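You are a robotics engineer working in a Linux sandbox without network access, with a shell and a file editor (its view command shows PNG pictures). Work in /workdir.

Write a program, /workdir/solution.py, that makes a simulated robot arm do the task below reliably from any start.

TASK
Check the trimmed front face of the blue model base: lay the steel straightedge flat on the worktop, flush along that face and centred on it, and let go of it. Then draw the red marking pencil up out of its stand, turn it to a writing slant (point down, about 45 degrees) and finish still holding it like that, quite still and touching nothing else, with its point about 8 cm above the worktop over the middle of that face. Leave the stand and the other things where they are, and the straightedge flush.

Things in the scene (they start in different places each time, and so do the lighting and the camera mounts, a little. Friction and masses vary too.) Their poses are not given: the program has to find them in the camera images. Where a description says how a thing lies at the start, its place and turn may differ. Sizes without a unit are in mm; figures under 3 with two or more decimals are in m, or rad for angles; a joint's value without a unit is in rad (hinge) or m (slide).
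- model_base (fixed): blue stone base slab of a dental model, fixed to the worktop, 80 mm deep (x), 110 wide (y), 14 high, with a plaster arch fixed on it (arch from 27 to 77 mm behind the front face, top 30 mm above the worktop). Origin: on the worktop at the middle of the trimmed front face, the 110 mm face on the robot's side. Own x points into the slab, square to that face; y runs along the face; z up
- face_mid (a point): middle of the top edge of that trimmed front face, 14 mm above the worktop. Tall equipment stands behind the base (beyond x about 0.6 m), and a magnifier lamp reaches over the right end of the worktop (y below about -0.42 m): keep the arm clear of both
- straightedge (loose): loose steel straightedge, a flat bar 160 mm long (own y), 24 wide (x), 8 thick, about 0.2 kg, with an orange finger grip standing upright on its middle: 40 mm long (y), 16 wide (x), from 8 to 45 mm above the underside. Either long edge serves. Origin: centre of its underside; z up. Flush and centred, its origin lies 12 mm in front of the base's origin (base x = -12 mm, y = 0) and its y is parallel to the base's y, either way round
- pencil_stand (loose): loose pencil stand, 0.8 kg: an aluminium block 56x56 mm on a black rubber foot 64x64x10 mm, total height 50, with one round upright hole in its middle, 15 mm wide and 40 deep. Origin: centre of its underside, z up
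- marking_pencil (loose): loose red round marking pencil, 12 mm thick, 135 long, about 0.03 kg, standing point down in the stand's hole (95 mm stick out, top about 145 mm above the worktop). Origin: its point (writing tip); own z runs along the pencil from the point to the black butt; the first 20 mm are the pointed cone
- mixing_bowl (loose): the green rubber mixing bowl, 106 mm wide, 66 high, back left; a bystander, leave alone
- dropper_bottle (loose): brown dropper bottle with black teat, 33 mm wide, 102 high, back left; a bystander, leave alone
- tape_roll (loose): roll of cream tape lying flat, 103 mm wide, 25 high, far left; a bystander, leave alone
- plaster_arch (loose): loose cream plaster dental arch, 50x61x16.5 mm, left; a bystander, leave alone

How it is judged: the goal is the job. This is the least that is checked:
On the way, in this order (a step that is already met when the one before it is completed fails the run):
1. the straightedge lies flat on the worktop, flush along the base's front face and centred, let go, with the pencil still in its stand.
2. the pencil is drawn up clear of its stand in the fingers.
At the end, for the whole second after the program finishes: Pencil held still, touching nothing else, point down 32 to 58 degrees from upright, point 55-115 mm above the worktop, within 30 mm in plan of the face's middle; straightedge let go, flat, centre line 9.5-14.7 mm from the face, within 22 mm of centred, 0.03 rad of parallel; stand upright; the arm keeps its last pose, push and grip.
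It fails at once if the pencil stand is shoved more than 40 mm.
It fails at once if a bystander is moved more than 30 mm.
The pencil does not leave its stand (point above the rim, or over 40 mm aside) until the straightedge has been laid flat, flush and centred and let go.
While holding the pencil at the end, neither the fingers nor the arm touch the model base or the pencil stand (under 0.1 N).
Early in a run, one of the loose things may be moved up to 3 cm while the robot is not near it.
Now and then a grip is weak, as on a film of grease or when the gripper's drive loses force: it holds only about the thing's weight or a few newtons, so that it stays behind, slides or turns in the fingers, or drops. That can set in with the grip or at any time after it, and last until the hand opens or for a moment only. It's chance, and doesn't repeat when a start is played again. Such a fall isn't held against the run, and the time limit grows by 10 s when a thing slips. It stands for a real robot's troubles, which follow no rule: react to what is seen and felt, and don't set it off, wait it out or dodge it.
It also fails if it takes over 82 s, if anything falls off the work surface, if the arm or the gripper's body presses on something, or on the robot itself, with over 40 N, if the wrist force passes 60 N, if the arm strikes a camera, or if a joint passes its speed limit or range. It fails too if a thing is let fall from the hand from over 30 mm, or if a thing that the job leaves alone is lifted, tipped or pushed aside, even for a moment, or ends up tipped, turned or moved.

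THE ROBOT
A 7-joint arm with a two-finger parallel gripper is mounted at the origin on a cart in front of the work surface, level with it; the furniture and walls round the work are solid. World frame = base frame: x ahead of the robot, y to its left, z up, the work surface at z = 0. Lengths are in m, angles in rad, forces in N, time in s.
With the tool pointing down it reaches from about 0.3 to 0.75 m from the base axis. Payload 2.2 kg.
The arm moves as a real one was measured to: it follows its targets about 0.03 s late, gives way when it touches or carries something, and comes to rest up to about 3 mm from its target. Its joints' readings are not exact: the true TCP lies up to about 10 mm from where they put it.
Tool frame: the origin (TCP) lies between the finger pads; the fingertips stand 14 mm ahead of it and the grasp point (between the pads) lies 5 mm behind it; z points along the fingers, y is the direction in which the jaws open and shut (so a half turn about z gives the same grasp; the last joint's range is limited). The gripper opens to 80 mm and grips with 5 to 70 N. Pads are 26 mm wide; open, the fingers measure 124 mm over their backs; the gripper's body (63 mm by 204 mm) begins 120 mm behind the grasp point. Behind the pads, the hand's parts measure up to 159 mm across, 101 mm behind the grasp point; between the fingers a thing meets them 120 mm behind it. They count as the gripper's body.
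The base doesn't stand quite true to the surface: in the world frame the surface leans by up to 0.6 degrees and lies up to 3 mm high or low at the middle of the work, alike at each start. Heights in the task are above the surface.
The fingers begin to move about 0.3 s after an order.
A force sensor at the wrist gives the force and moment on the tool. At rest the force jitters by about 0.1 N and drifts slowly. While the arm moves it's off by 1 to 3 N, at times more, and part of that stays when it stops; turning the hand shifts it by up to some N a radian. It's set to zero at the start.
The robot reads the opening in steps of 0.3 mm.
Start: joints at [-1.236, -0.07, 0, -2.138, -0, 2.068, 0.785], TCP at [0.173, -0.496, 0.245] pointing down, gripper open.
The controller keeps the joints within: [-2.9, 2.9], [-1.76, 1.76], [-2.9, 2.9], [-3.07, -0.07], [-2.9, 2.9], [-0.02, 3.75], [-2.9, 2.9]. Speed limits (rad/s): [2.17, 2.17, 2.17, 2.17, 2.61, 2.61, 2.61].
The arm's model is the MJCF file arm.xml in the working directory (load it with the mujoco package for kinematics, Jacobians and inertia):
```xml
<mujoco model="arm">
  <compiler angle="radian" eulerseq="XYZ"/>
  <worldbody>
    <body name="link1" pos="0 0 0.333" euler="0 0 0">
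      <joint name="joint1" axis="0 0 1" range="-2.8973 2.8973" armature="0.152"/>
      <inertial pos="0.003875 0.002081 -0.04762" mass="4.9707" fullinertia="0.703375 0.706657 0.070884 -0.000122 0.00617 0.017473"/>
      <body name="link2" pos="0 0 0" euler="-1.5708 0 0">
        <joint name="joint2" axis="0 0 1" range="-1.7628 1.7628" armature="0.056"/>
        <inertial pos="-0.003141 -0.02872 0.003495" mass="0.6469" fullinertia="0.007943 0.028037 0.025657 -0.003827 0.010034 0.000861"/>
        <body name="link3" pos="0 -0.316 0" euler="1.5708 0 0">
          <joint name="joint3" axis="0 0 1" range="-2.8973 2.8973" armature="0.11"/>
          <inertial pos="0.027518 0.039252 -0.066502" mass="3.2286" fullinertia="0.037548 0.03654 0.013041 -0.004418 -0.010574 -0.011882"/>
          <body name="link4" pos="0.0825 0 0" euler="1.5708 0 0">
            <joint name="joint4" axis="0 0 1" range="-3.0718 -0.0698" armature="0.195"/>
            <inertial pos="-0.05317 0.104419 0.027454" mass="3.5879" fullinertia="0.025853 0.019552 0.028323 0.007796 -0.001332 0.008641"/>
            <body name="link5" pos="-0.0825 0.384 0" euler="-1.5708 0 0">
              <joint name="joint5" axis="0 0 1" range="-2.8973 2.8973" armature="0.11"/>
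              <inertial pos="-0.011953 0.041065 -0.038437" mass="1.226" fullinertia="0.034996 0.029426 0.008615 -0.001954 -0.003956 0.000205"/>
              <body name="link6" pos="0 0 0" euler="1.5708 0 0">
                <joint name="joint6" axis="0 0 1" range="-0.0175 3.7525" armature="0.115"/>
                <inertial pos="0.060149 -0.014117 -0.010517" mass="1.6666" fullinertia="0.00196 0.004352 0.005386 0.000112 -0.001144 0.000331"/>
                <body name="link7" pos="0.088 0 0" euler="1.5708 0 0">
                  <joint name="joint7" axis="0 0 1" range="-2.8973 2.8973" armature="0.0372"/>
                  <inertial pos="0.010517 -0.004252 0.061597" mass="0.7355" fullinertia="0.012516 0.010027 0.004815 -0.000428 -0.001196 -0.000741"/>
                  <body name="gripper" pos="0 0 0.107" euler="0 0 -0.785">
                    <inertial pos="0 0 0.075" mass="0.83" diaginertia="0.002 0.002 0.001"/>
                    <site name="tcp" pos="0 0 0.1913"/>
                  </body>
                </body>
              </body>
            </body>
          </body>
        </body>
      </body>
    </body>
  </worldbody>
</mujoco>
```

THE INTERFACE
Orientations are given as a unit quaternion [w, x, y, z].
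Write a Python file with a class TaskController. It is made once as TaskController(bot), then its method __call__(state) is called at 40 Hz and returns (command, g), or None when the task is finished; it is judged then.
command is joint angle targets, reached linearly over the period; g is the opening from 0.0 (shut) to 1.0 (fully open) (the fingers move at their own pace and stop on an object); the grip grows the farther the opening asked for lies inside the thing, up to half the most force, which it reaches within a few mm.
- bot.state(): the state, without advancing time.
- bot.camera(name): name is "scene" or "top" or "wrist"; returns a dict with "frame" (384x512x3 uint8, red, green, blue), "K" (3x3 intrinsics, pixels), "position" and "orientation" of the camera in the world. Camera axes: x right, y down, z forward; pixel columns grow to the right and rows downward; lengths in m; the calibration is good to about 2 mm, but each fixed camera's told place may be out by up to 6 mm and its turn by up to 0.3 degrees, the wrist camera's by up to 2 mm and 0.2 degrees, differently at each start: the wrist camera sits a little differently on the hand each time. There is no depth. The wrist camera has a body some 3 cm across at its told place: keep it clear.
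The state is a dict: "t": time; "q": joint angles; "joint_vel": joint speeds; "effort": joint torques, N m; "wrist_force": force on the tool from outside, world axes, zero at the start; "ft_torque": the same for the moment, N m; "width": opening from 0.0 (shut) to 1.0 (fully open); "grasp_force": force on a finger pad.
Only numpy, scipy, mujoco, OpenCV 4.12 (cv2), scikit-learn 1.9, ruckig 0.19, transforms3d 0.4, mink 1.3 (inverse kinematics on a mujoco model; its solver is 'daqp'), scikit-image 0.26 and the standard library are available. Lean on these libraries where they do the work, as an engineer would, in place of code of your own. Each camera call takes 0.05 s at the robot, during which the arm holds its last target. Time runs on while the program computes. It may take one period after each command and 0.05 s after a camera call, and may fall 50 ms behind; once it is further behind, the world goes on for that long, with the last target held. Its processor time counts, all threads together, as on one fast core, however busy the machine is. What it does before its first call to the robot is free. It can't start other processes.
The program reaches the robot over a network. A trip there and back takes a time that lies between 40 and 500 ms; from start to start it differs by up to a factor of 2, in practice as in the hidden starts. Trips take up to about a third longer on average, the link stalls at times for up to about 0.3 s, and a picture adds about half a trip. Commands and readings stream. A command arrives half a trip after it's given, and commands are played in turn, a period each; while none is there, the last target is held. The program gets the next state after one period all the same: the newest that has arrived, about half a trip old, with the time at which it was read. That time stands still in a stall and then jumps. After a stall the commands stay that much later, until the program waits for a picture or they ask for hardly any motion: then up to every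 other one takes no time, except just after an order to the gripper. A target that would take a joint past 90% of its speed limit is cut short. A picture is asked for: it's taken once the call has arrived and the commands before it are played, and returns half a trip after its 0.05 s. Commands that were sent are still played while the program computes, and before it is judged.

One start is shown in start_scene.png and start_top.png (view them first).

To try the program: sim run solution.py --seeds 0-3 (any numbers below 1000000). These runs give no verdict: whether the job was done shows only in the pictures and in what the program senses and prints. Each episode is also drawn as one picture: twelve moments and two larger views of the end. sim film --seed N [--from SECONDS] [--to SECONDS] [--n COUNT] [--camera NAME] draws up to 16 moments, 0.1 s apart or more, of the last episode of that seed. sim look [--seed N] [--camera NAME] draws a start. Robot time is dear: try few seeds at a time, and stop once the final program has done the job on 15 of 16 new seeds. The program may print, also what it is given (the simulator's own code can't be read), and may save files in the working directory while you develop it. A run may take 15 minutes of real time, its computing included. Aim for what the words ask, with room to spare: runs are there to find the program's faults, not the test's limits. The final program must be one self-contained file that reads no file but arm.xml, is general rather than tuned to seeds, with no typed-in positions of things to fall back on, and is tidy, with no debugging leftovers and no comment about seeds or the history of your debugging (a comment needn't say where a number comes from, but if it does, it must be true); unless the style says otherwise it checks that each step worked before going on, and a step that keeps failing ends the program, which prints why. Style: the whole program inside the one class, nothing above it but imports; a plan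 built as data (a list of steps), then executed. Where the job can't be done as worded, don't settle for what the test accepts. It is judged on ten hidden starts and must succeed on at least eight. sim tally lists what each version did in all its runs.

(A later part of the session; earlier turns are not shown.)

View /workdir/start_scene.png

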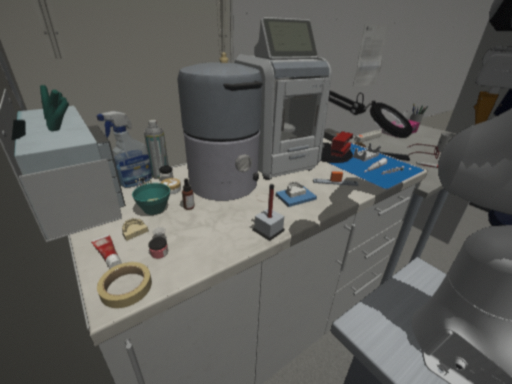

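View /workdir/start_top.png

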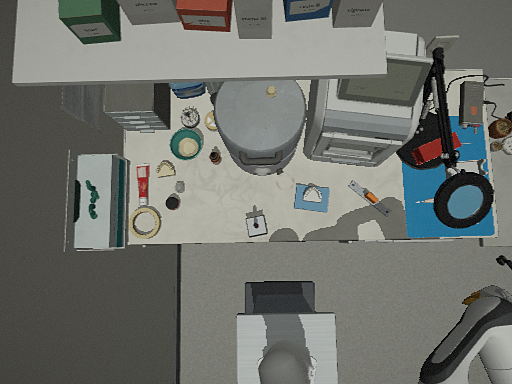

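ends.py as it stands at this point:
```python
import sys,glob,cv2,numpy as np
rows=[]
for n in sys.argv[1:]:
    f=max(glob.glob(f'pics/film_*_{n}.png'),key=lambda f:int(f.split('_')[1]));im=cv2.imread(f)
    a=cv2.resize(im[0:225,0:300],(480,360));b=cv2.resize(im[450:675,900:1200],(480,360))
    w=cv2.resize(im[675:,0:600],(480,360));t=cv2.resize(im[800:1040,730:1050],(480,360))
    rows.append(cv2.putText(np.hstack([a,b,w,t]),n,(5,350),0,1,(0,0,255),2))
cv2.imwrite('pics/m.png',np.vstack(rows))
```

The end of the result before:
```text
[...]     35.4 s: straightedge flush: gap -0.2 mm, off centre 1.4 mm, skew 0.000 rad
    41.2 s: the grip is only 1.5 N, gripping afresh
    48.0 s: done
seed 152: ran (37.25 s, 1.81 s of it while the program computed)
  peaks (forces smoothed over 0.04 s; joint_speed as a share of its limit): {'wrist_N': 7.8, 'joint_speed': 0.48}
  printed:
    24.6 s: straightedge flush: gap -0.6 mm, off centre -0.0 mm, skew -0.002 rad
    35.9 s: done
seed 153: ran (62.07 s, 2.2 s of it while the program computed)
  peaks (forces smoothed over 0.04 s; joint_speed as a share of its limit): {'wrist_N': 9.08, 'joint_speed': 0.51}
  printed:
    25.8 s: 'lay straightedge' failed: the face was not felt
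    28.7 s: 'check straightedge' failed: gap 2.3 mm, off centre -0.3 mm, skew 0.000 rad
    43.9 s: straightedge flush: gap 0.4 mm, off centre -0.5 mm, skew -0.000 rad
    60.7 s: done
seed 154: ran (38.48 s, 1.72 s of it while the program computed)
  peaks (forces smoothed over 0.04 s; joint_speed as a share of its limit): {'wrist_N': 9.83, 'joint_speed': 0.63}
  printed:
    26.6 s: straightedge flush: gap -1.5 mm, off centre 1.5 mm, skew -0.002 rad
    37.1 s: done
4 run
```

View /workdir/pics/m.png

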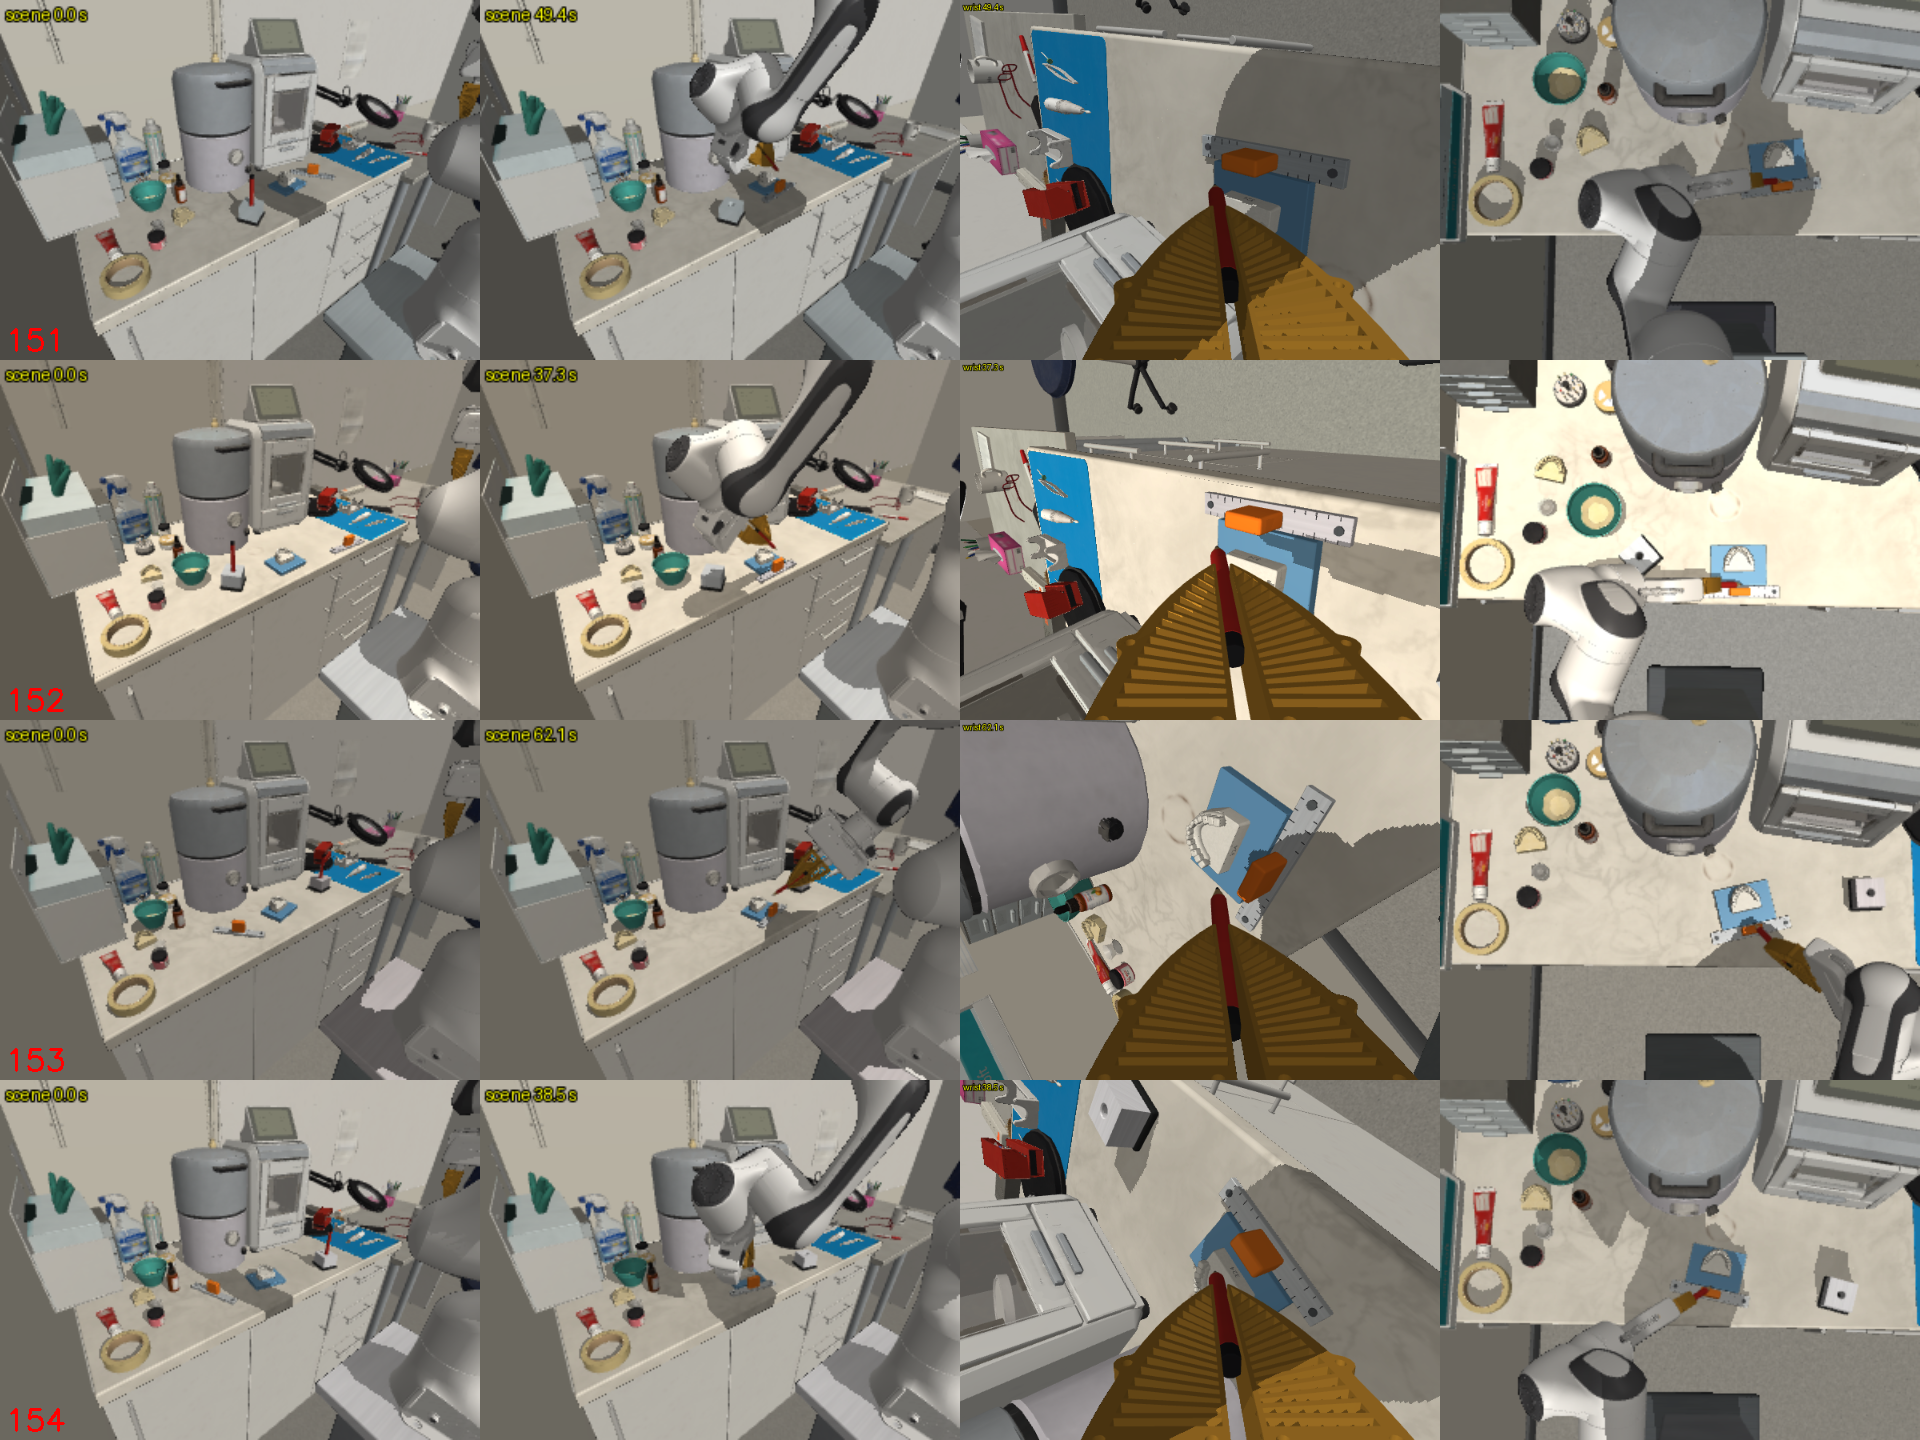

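```bash
cd /workdir && sim run solution.py --seeds 155-158 | grep -v drawn && python ends.py 155 156 157 158
```

View /workdir/pics/m.png

```text
seed 155: ran (39.11 s, 1.32 s of it while the program computed)
  peaks (forces smoothed over 0.04 s; joint_speed as a share of its limit): {'wrist_N': 9.34, 'joint_speed': 0.5}
  printed:
    24.0 s: straightedge flush: gap 0.4 mm, off centre -0.2 mm, skew -0.001 rad
    37.8 s: done
seed 156: ran (39.45 s, 1.69 s of it while the program computed)
  peaks (forces smoothed over 0.04 s; joint_speed as a share of its limit): {'wrist_N': 10.39, 'joint_speed': 0.48}
  printed:
    23.0 s: straightedge flush: gap 0.2 mm, off centre -0.7 mm, skew -0.000 rad
    38.1 s: done
seed 157: ran (59.97 s, 2.26 s of it while the program computed)
  peaks (forces smoothed over 0.04 s; joint_speed as a share of its limit): {'wrist_N': 15.68, 'joint_speed': 0.49}
  printed:
    19.7 s: 'carry straightedge' failed: there is no room to lay the straightedge
    41.7 s: straightedge flush: gap -0.2 mm, off centre 1.2 mm, skew 0.003 rad
    58.6 s: done
seed 158: ran (44.56 s, 2.02 s of it while the program computed)
  peaks (forces smoothed over 0.04 s; joint_speed as a share of its limit): {'wrist_N': 8.74, 'joint_speed': 0.67}
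  printed:
    28.6 s: straightedge flush: gap -1.2 mm, off centre 1.8 mm, skew -0.004 rad
    43.2 s: done
4 run
```

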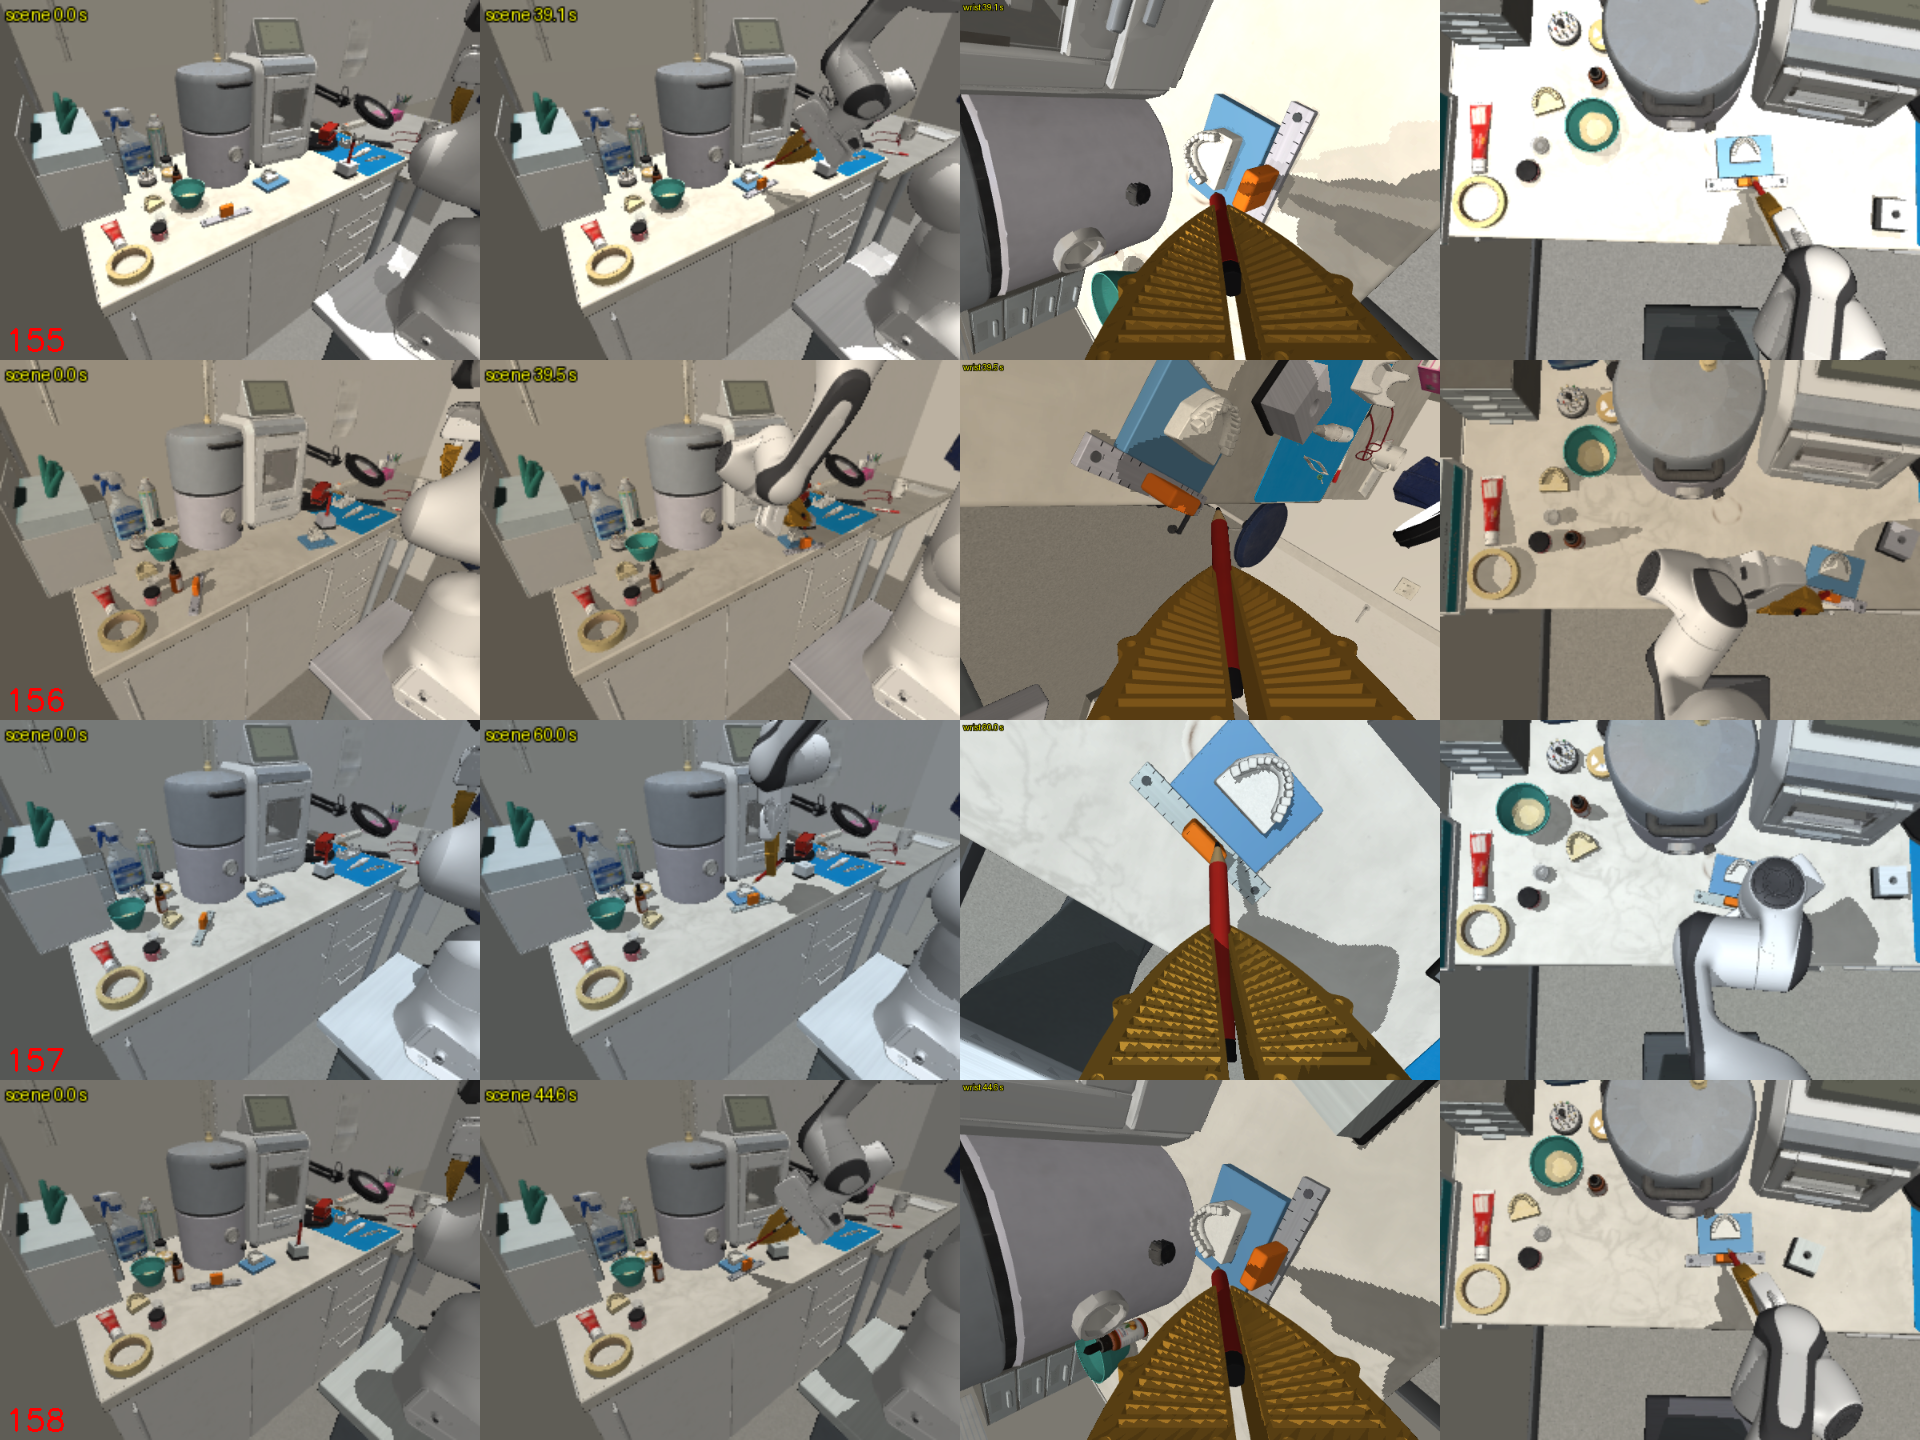

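```bash
cd /workdir && sim run solution.py --seeds 159-162 | grep -v drawn && python ends.py 159 160 161 162
```

View /workdir/pics/m.png

```text
seed 159: ran (34.64 s, 1.31 s of it while the program computed)
  peaks (forces smoothed over 0.04 s; joint_speed as a share of its limit): {'wrist_N': 11.38, 'joint_speed': 0.55}
  printed:
    22.6 s: straightedge flush: gap 0.4 mm, off centre 1.4 mm, skew -0.000 rad
    33.3 s: done
seed 160: ran (36.94 s, 1.53 s of it while the program computed)
  peaks (forces smoothed over 0.04 s; joint_speed as a share of its limit): {'wrist_N': 8.75, 'joint_speed': 0.45}
  printed:
    8.3 s: the grip is only 16.0 N, gripping afresh
    23.0 s: straightedge flush: gap -0.1 mm, off centre -0.3 mm, skew -0.000 rad
    35.6 s: done
seed 161: ran (41.03 s, 1.76 s of it while the program computed)
  peaks (forces smoothed over 0.04 s; joint_speed as a share of its limit): {'wrist_N': 8.82, 'joint_speed': 0.51}
  printed:
    29.1 s: straightedge flush: gap -0.5 mm, off centre 0.0 mm, skew -0.003 rad
    39.7 s: done
seed 162: ran (39.95 s, 1.41 s of it while the program computed)
  peaks (forces smoothed over 0.04 s; joint_speed as a share of its limit): {'wrist_N': 12.43, 'joint_speed': 0.48}
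  printed:
    24.7 s: straightedge flush: gap 0.3 mm, off centre 1.3 mm, skew -0.001 rad
    31.1 s: the grip is only 2.3 N, gripping afresh
    38.6 s: done
4 run
```

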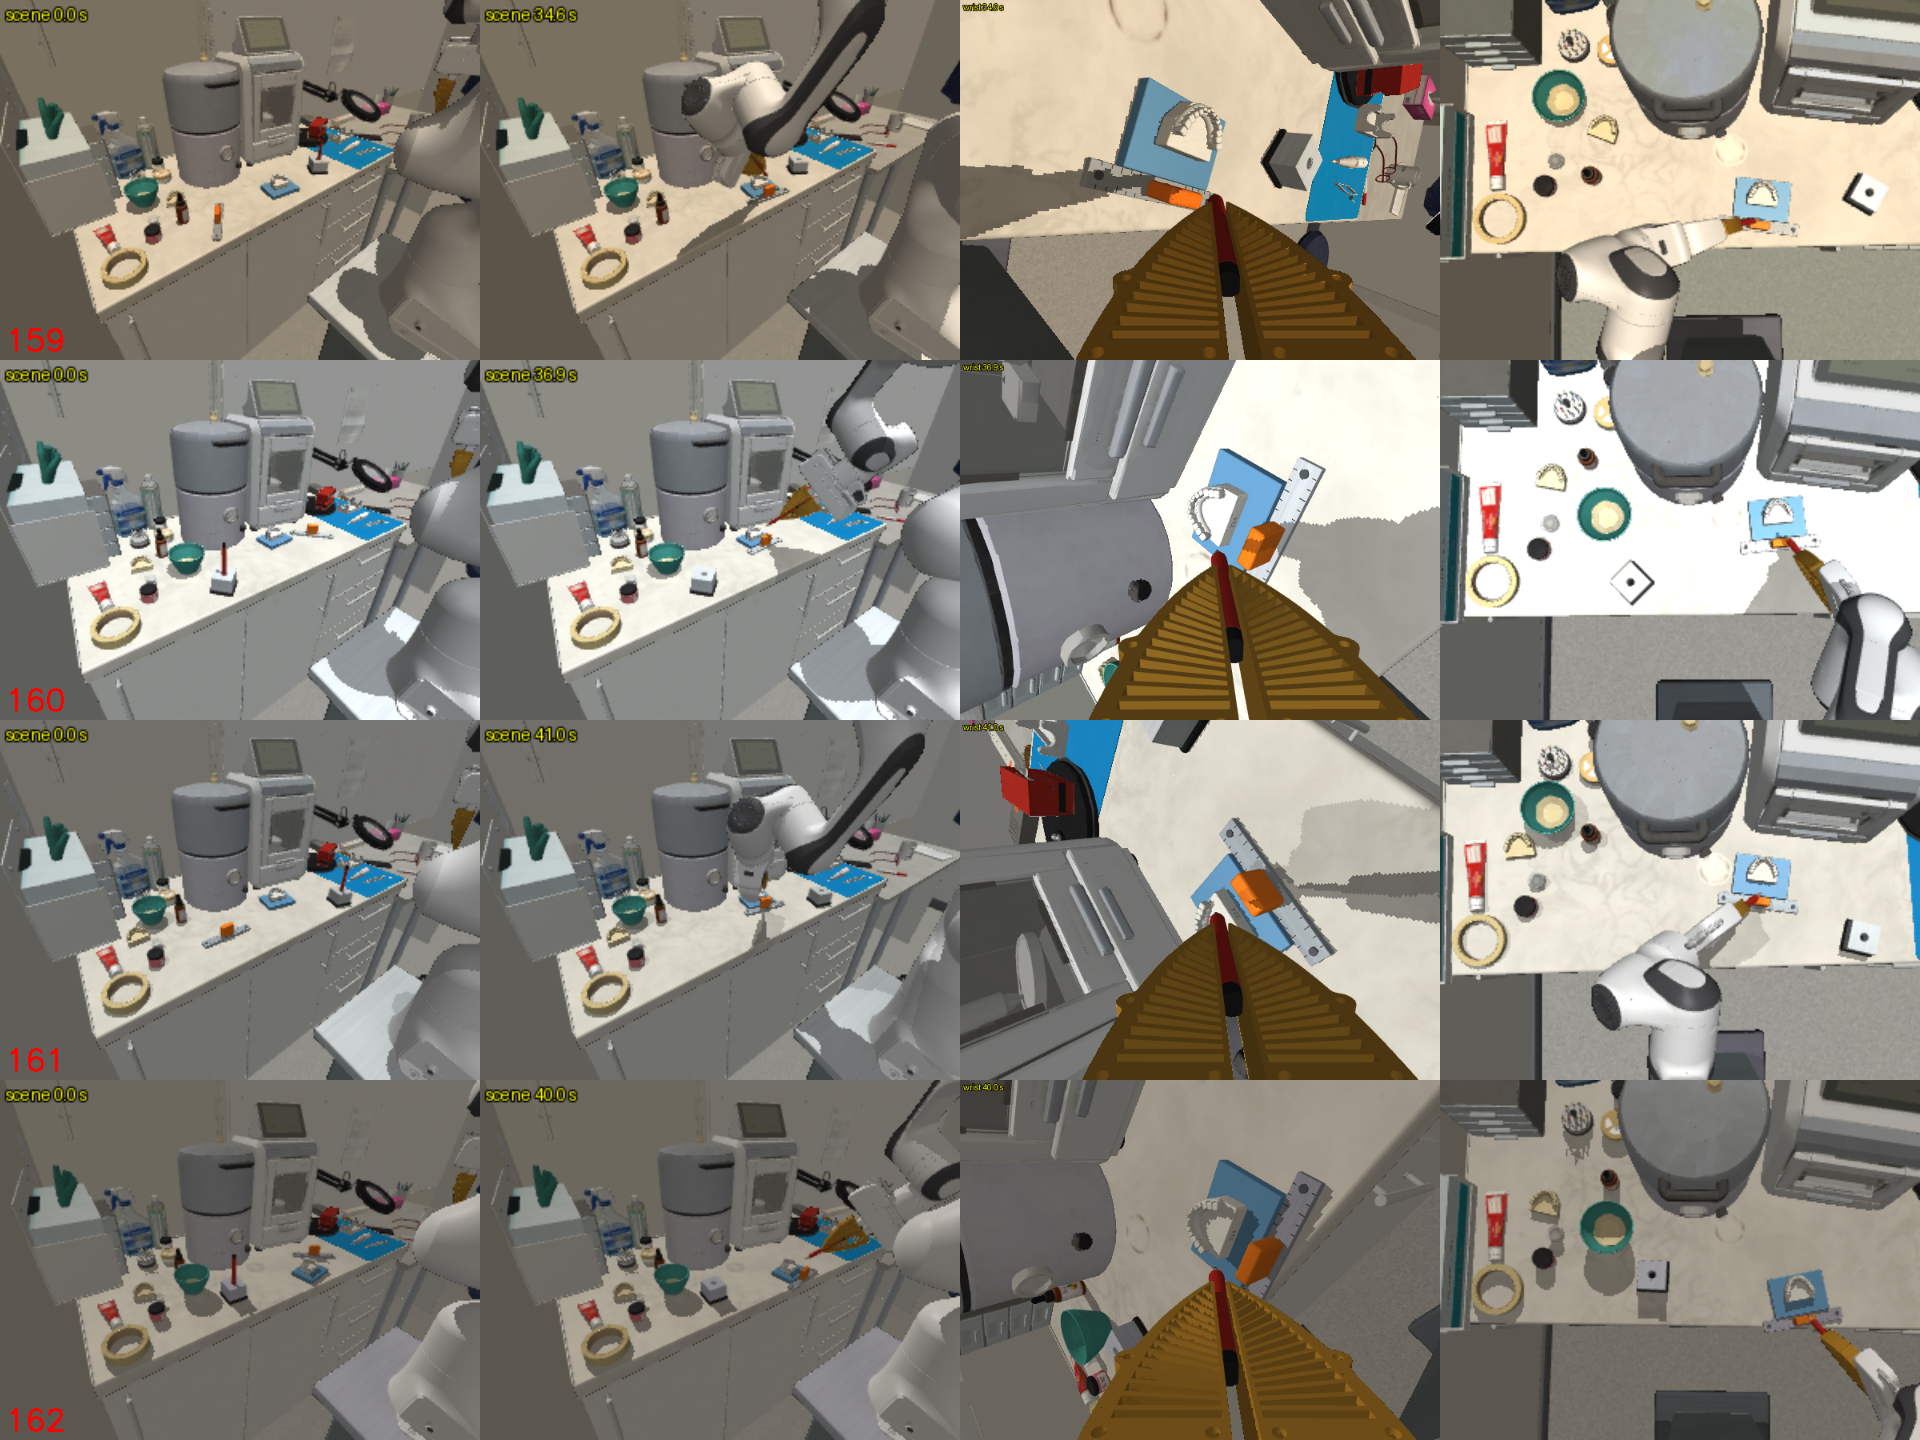

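```bash
cd /workdir && sim run solution.py --seeds 163-166 | grep -v drawn && python ends.py 163 164 165 166; md5sum solution.py; sim tally
```

View /workdir/pics/m.png

```text
seed 163: ran (60.61 s, 3.61 s of it while the program computed)
  peaks (forces smoothed over 0.04 s; joint_speed as a share of its limit): {'wrist_N': 9.82, 'joint_speed': 0.52}
  printed:
    8.2 s: 'sight straightedge' failed: there is no room to grasp the bar
    46.6 s: straightedge flush: gap 0.5 mm, off centre 0.6 mm, skew -0.001 rad
    59.2 s: done
seed 164: ran (47.53 s, 2.55 s of it while the program computed)
  peaks (forces smoothed over 0.04 s; joint_speed as a share of its limit): {'wrist_N': 8.7, 'joint_speed': 0.63}
  printed:
    33.2 s: straightedge flush: gap 0.5 mm, off centre -1.6 mm, skew 0.001 rad
    46.2 s: done
seed 165: ran (44.42 s, 2.89 s of it while the program computed)
  peaks (forces smoothed over 0.04 s; joint_speed as a share of its limit): {'wrist_N': 7.89, 'joint_speed': 0.49}
  printed:
    29.6 s: straightedge flush: gap -0.1 mm, off centre 0.1 mm, skew -0.001 rad
    43.1 s: done
seed 166: ran (37.42 s, 1.82 s of it while the program computed)
  peaks (forces smoothed over 0.04 s; joint_speed as a share of its limit): {'wrist_N': 8.0, 'joint_speed': 0.48}
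  printed:
    22.2 s: straightedge flush: gap 0.1 mm, off centre -1.0 mm, skew -0.000 rad
    36.1 s: done
4 run
e02d63cdcb19da9b09e091eab56e5484  solution.py
versions 1-19: 48 runs
version 20, dev.py: 2 runs, on seeds 116,119; peak wrist force 10 N, highest fall 0 mm, largest shift of a thing to be left alone 0 mm
version 21, probe2.py: 18 runs, on seeds 122,129,200-215; peak wrist force 0 N, highest fall 0 mm, largest shift of a thing to be left alone 0 mm
version 22, solution.py: 14 runs, on seeds 116,119-131; peak wrist force 12 N, highest fall 0 mm, largest shift of a thing to be left alone 1 mm
version 23, dev.py: 1 runs, on seeds 200; peak wrist force 17 N, highest fall 0 mm, largest shift of a thing to be left alone 0 mm
version 24, solution.py: 14 runs, on seeds 122,129,132-143; peak wrist force 12 N, highest fall 0 mm, largest shift of a thing to be left alone 2 mm
version 25, dev.py: 1 runs, on seeds 200; peak wrist force 12 N, highest fall 2 mm, largest shift of a thing to be left alone 0 mm
version 26, dev.py: 1 runs, on seeds 141; peak wrist force 9 N, highest fall 0 mm, largest shift of a thing to be left alone 0 mm
version 27, solution.py: 5 runs, on seeds 141,144-147; peak wrist force 11 N, highest fall 0 mm, largest shift of a thing to be left alone 2 mm
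version 28, solution.py: 4 runs, on seeds 141,148-150; peak wrist force 13 N, highest fall 0 mm, largest shift of a thing to be left alone 1 mm
version 29, dev.py: 1 runs, on seeds 149; peak wrist force 3 N, highest fall 0 mm, largest shift of a thing to be left alone 0 mm
version 30, dev.py: 1 runs, on seeds 149; peak wrist force 11 N, highest fall 0 mm, largest shift of a thing to be left alone 0 mm
version 31, solution.py as it stands: 16 runs, on seeds 151-166; peak wrist force 16 N, highest fall 0 mm, largest shift of a thing to be left alone 3 mm
```

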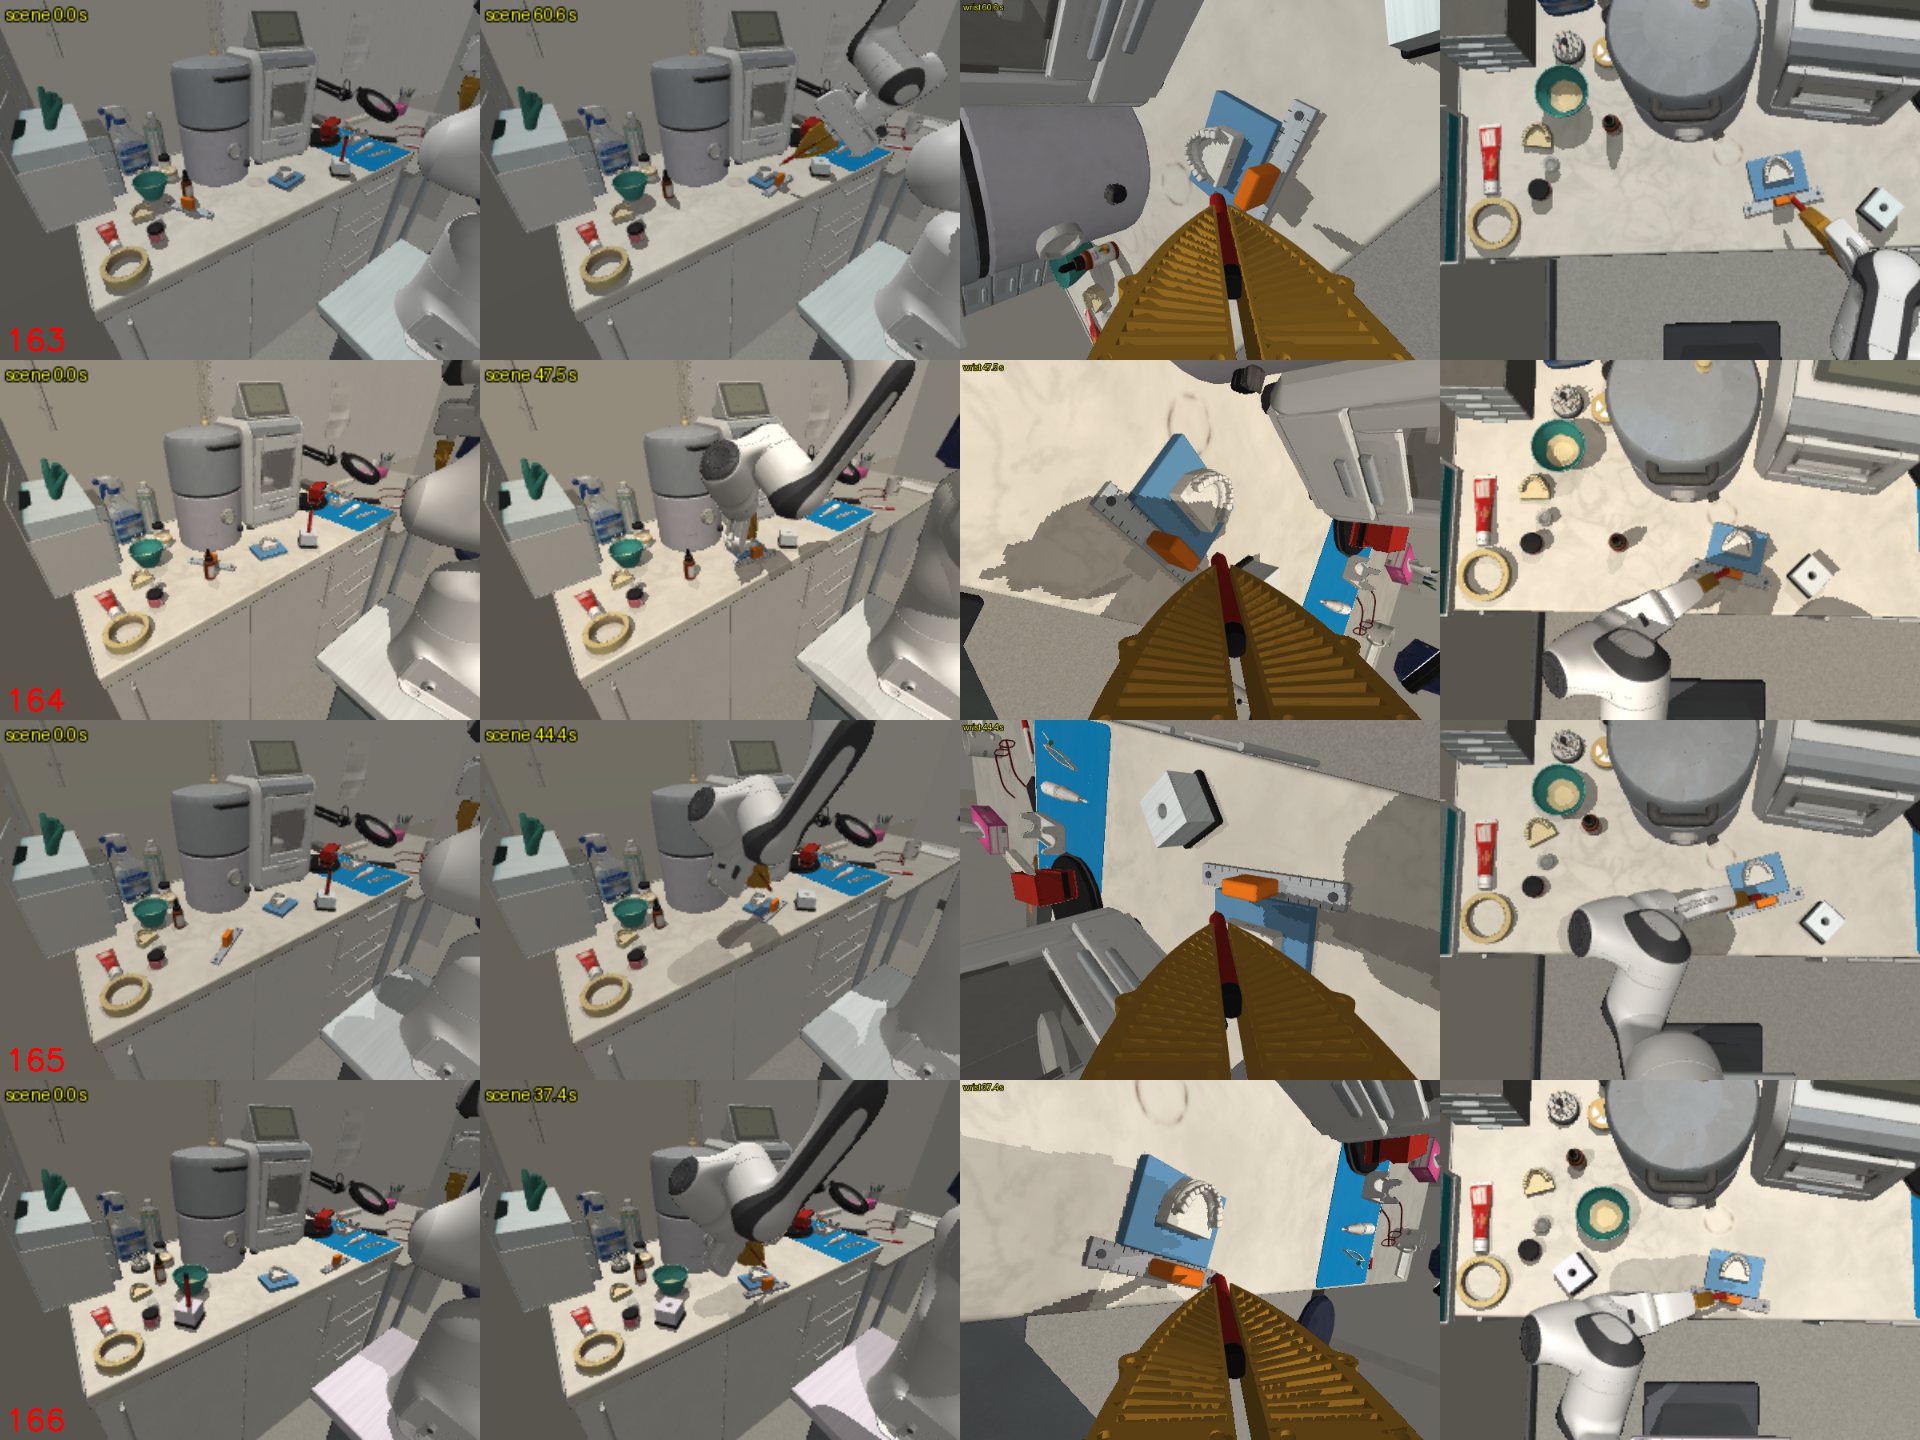

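```bash
cd /workdir && cat > shift.py <<'EOF'
import subprocess,cv2,numpy as np
tiles=[]
for n in range(151,167):
    ims=[]
    for a in (['--from','0','--to','0.1'],['--from','0','--to','200']):
        o=subprocess.run(['sim','film','--seed',str(n),*a,'--n','2','--camera','scene'],capture_output=True,text=True).stdout
        ims.append(cv2.imread(o.split()[-1]));break_=0
    im=ims[1];h=im.shape[0];w=h*4//3;A,B=im[:,:w],im[:,w:2*w]
    if n==151: print(im.shape)
    sl=(slice(int(h*.38),int(h*.85)),slice(int(w*.15),int(w*.8)))
    D=(128+2*(B[sl].astype(int)-A[sl])).clip(0,255).astype(np.uint8)
    tiles.append(cv2.putText(cv2.resize(D,(480,260),interpolation=cv2.INTER_CUBIC),str(n),(5,250),0,.8,(0,0,255),2))
cv2.imwrite('pics/m.png',np.vstack([np.hstack(tiles[i:i+4]) for i in range(0,16,4)]))
EOF
python shift.py
```

View /workdir/pics/m.png

```text
(450, 1200, 3)
```

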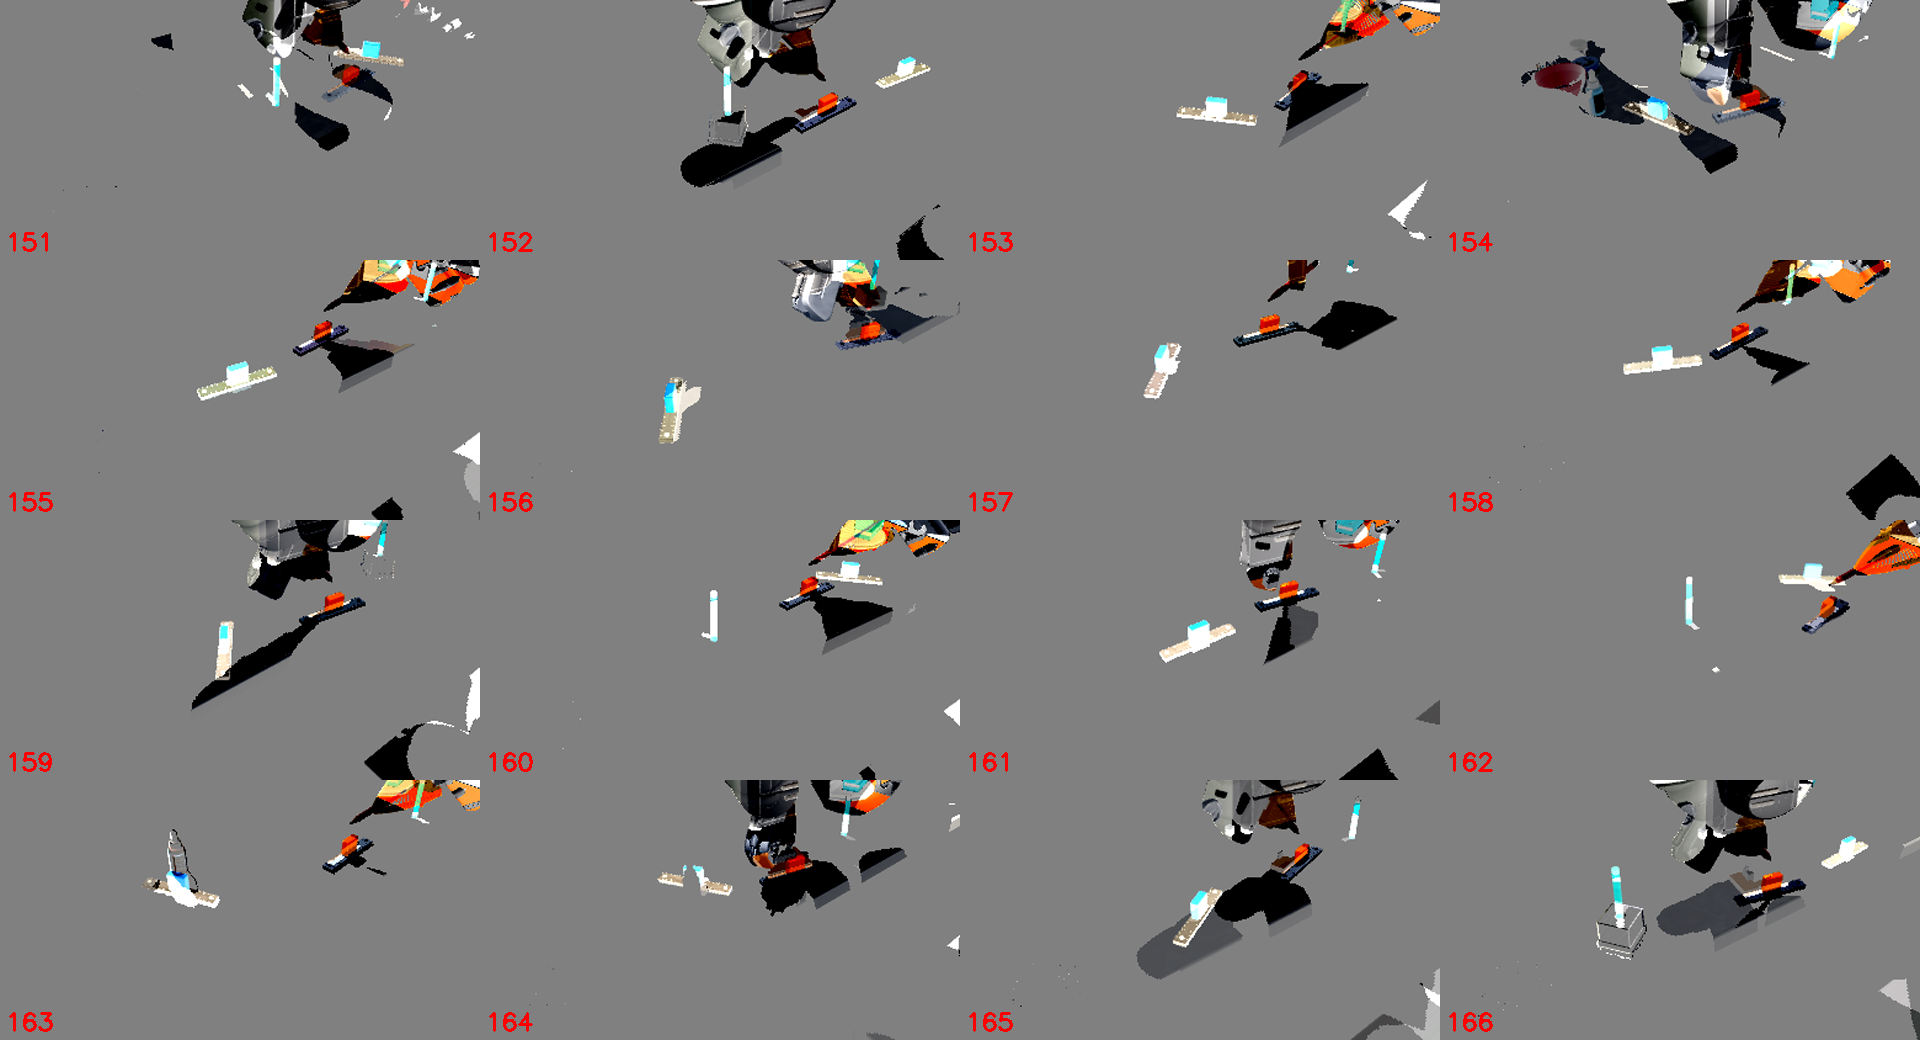

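```bash
cd /workdir && cat > shift2.py <<'EOF'
import subprocess,cv2,numpy as np
rows=[]
for n,ts,c in ((163,(3,7,11,14,17,20,24,60),(232,255)),(166,(3,22,26,28,29,30,32,37),(240,290))):
    def g(t):
        o=subprocess.run(['sim','film','--seed',str(n),'--from','0','--to',str(t),'--n','2','--camera','scene'],capture_output=True,text=True).stdout
        im=cv2.imread(o.split()[-1]);sl=(slice(c[1]-55,c[1]+35),slice(c[0]-40,c[0]+40));return im[:,:600][sl],im[:,600:][sl]
    P=[g(t) for t in ts];z=lambda im,t:cv2.putText(cv2.resize(im,None,fx=3,fy=3,interpolation=cv2.INTER_CUBIC),f'{n} {t}s',(3,20),0,.6,(0,0,255),2)
    rows+=[np.hstack([z(b,t) for (a,b),t in zip(P,ts)]),np.hstack([z((128+2*(b.astype(int)-a)).clip(0,255).astype(np.uint8),t) for (a,b),t in zip(P,ts)])]
cv2.imwrite('pics/m.png',np.vstack(rows))
EOF
python shift2.py
```

View /workdir/pics/m.png

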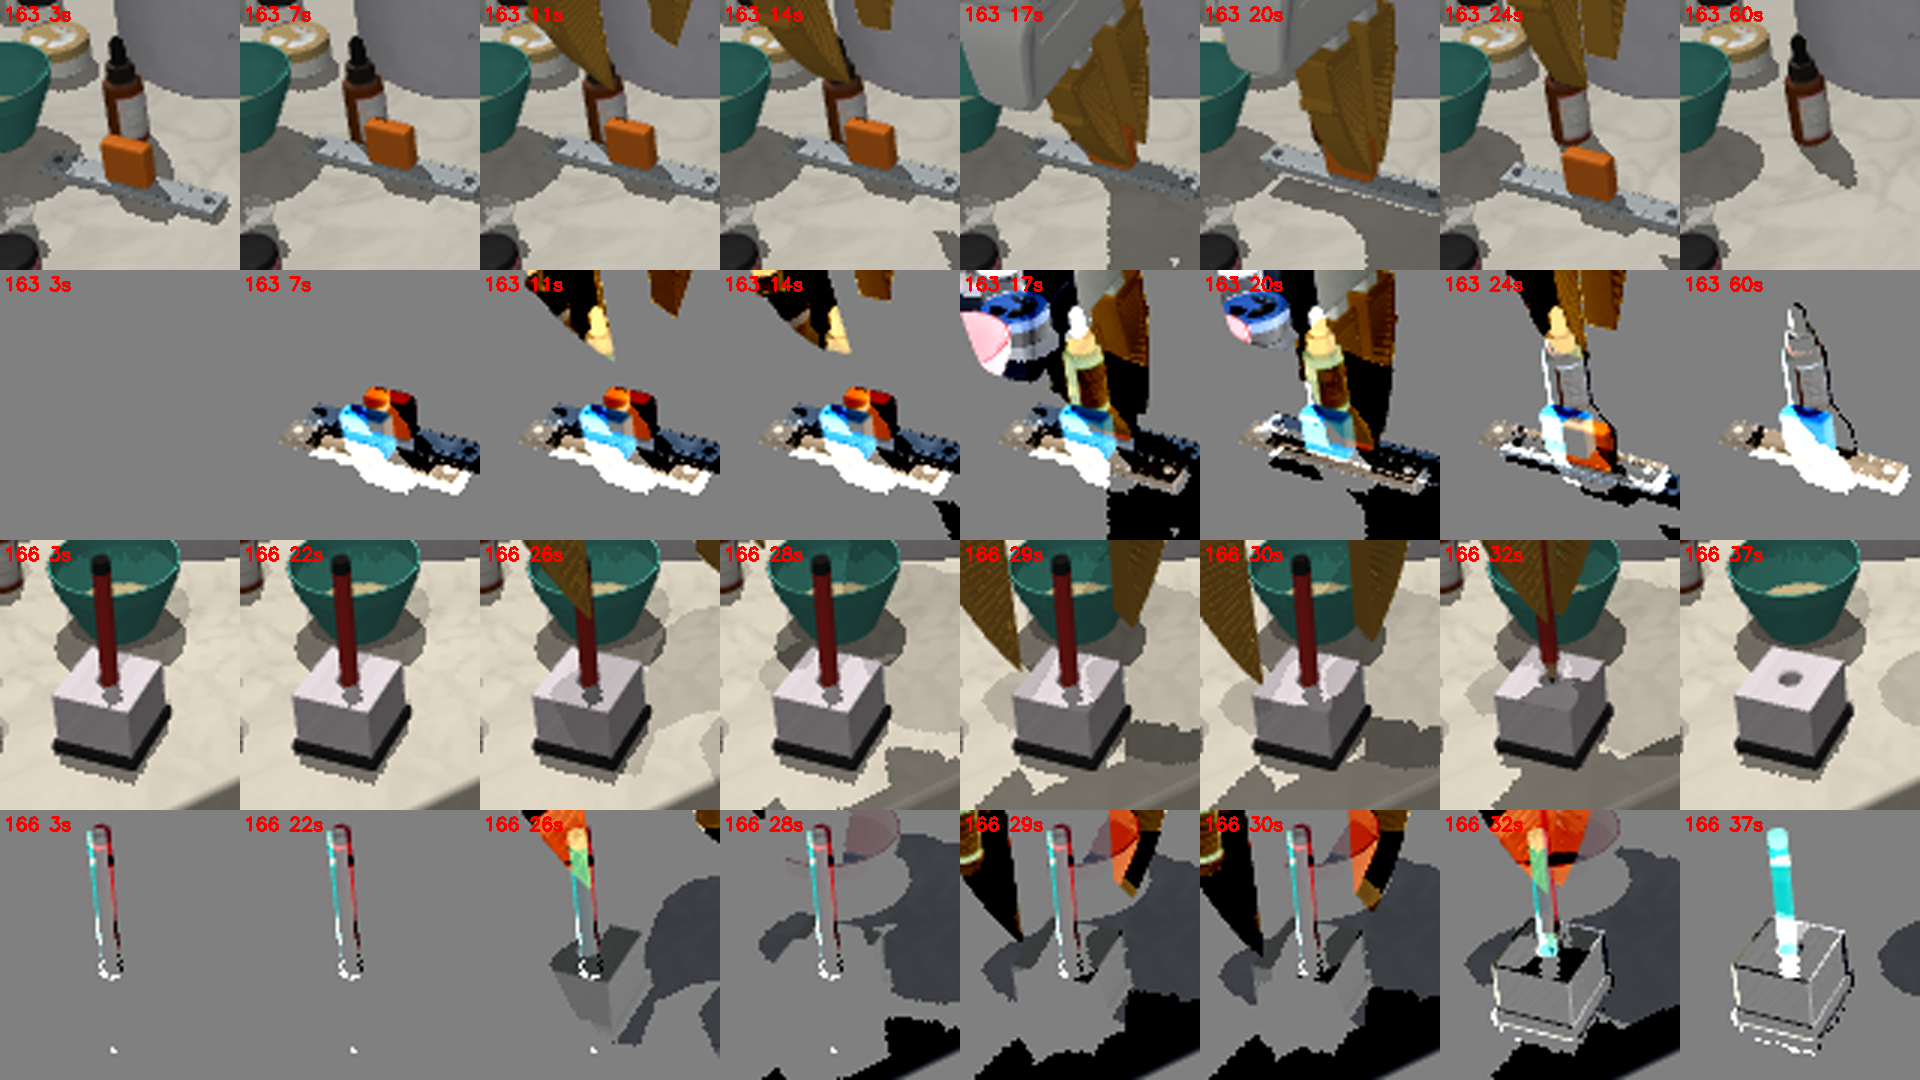

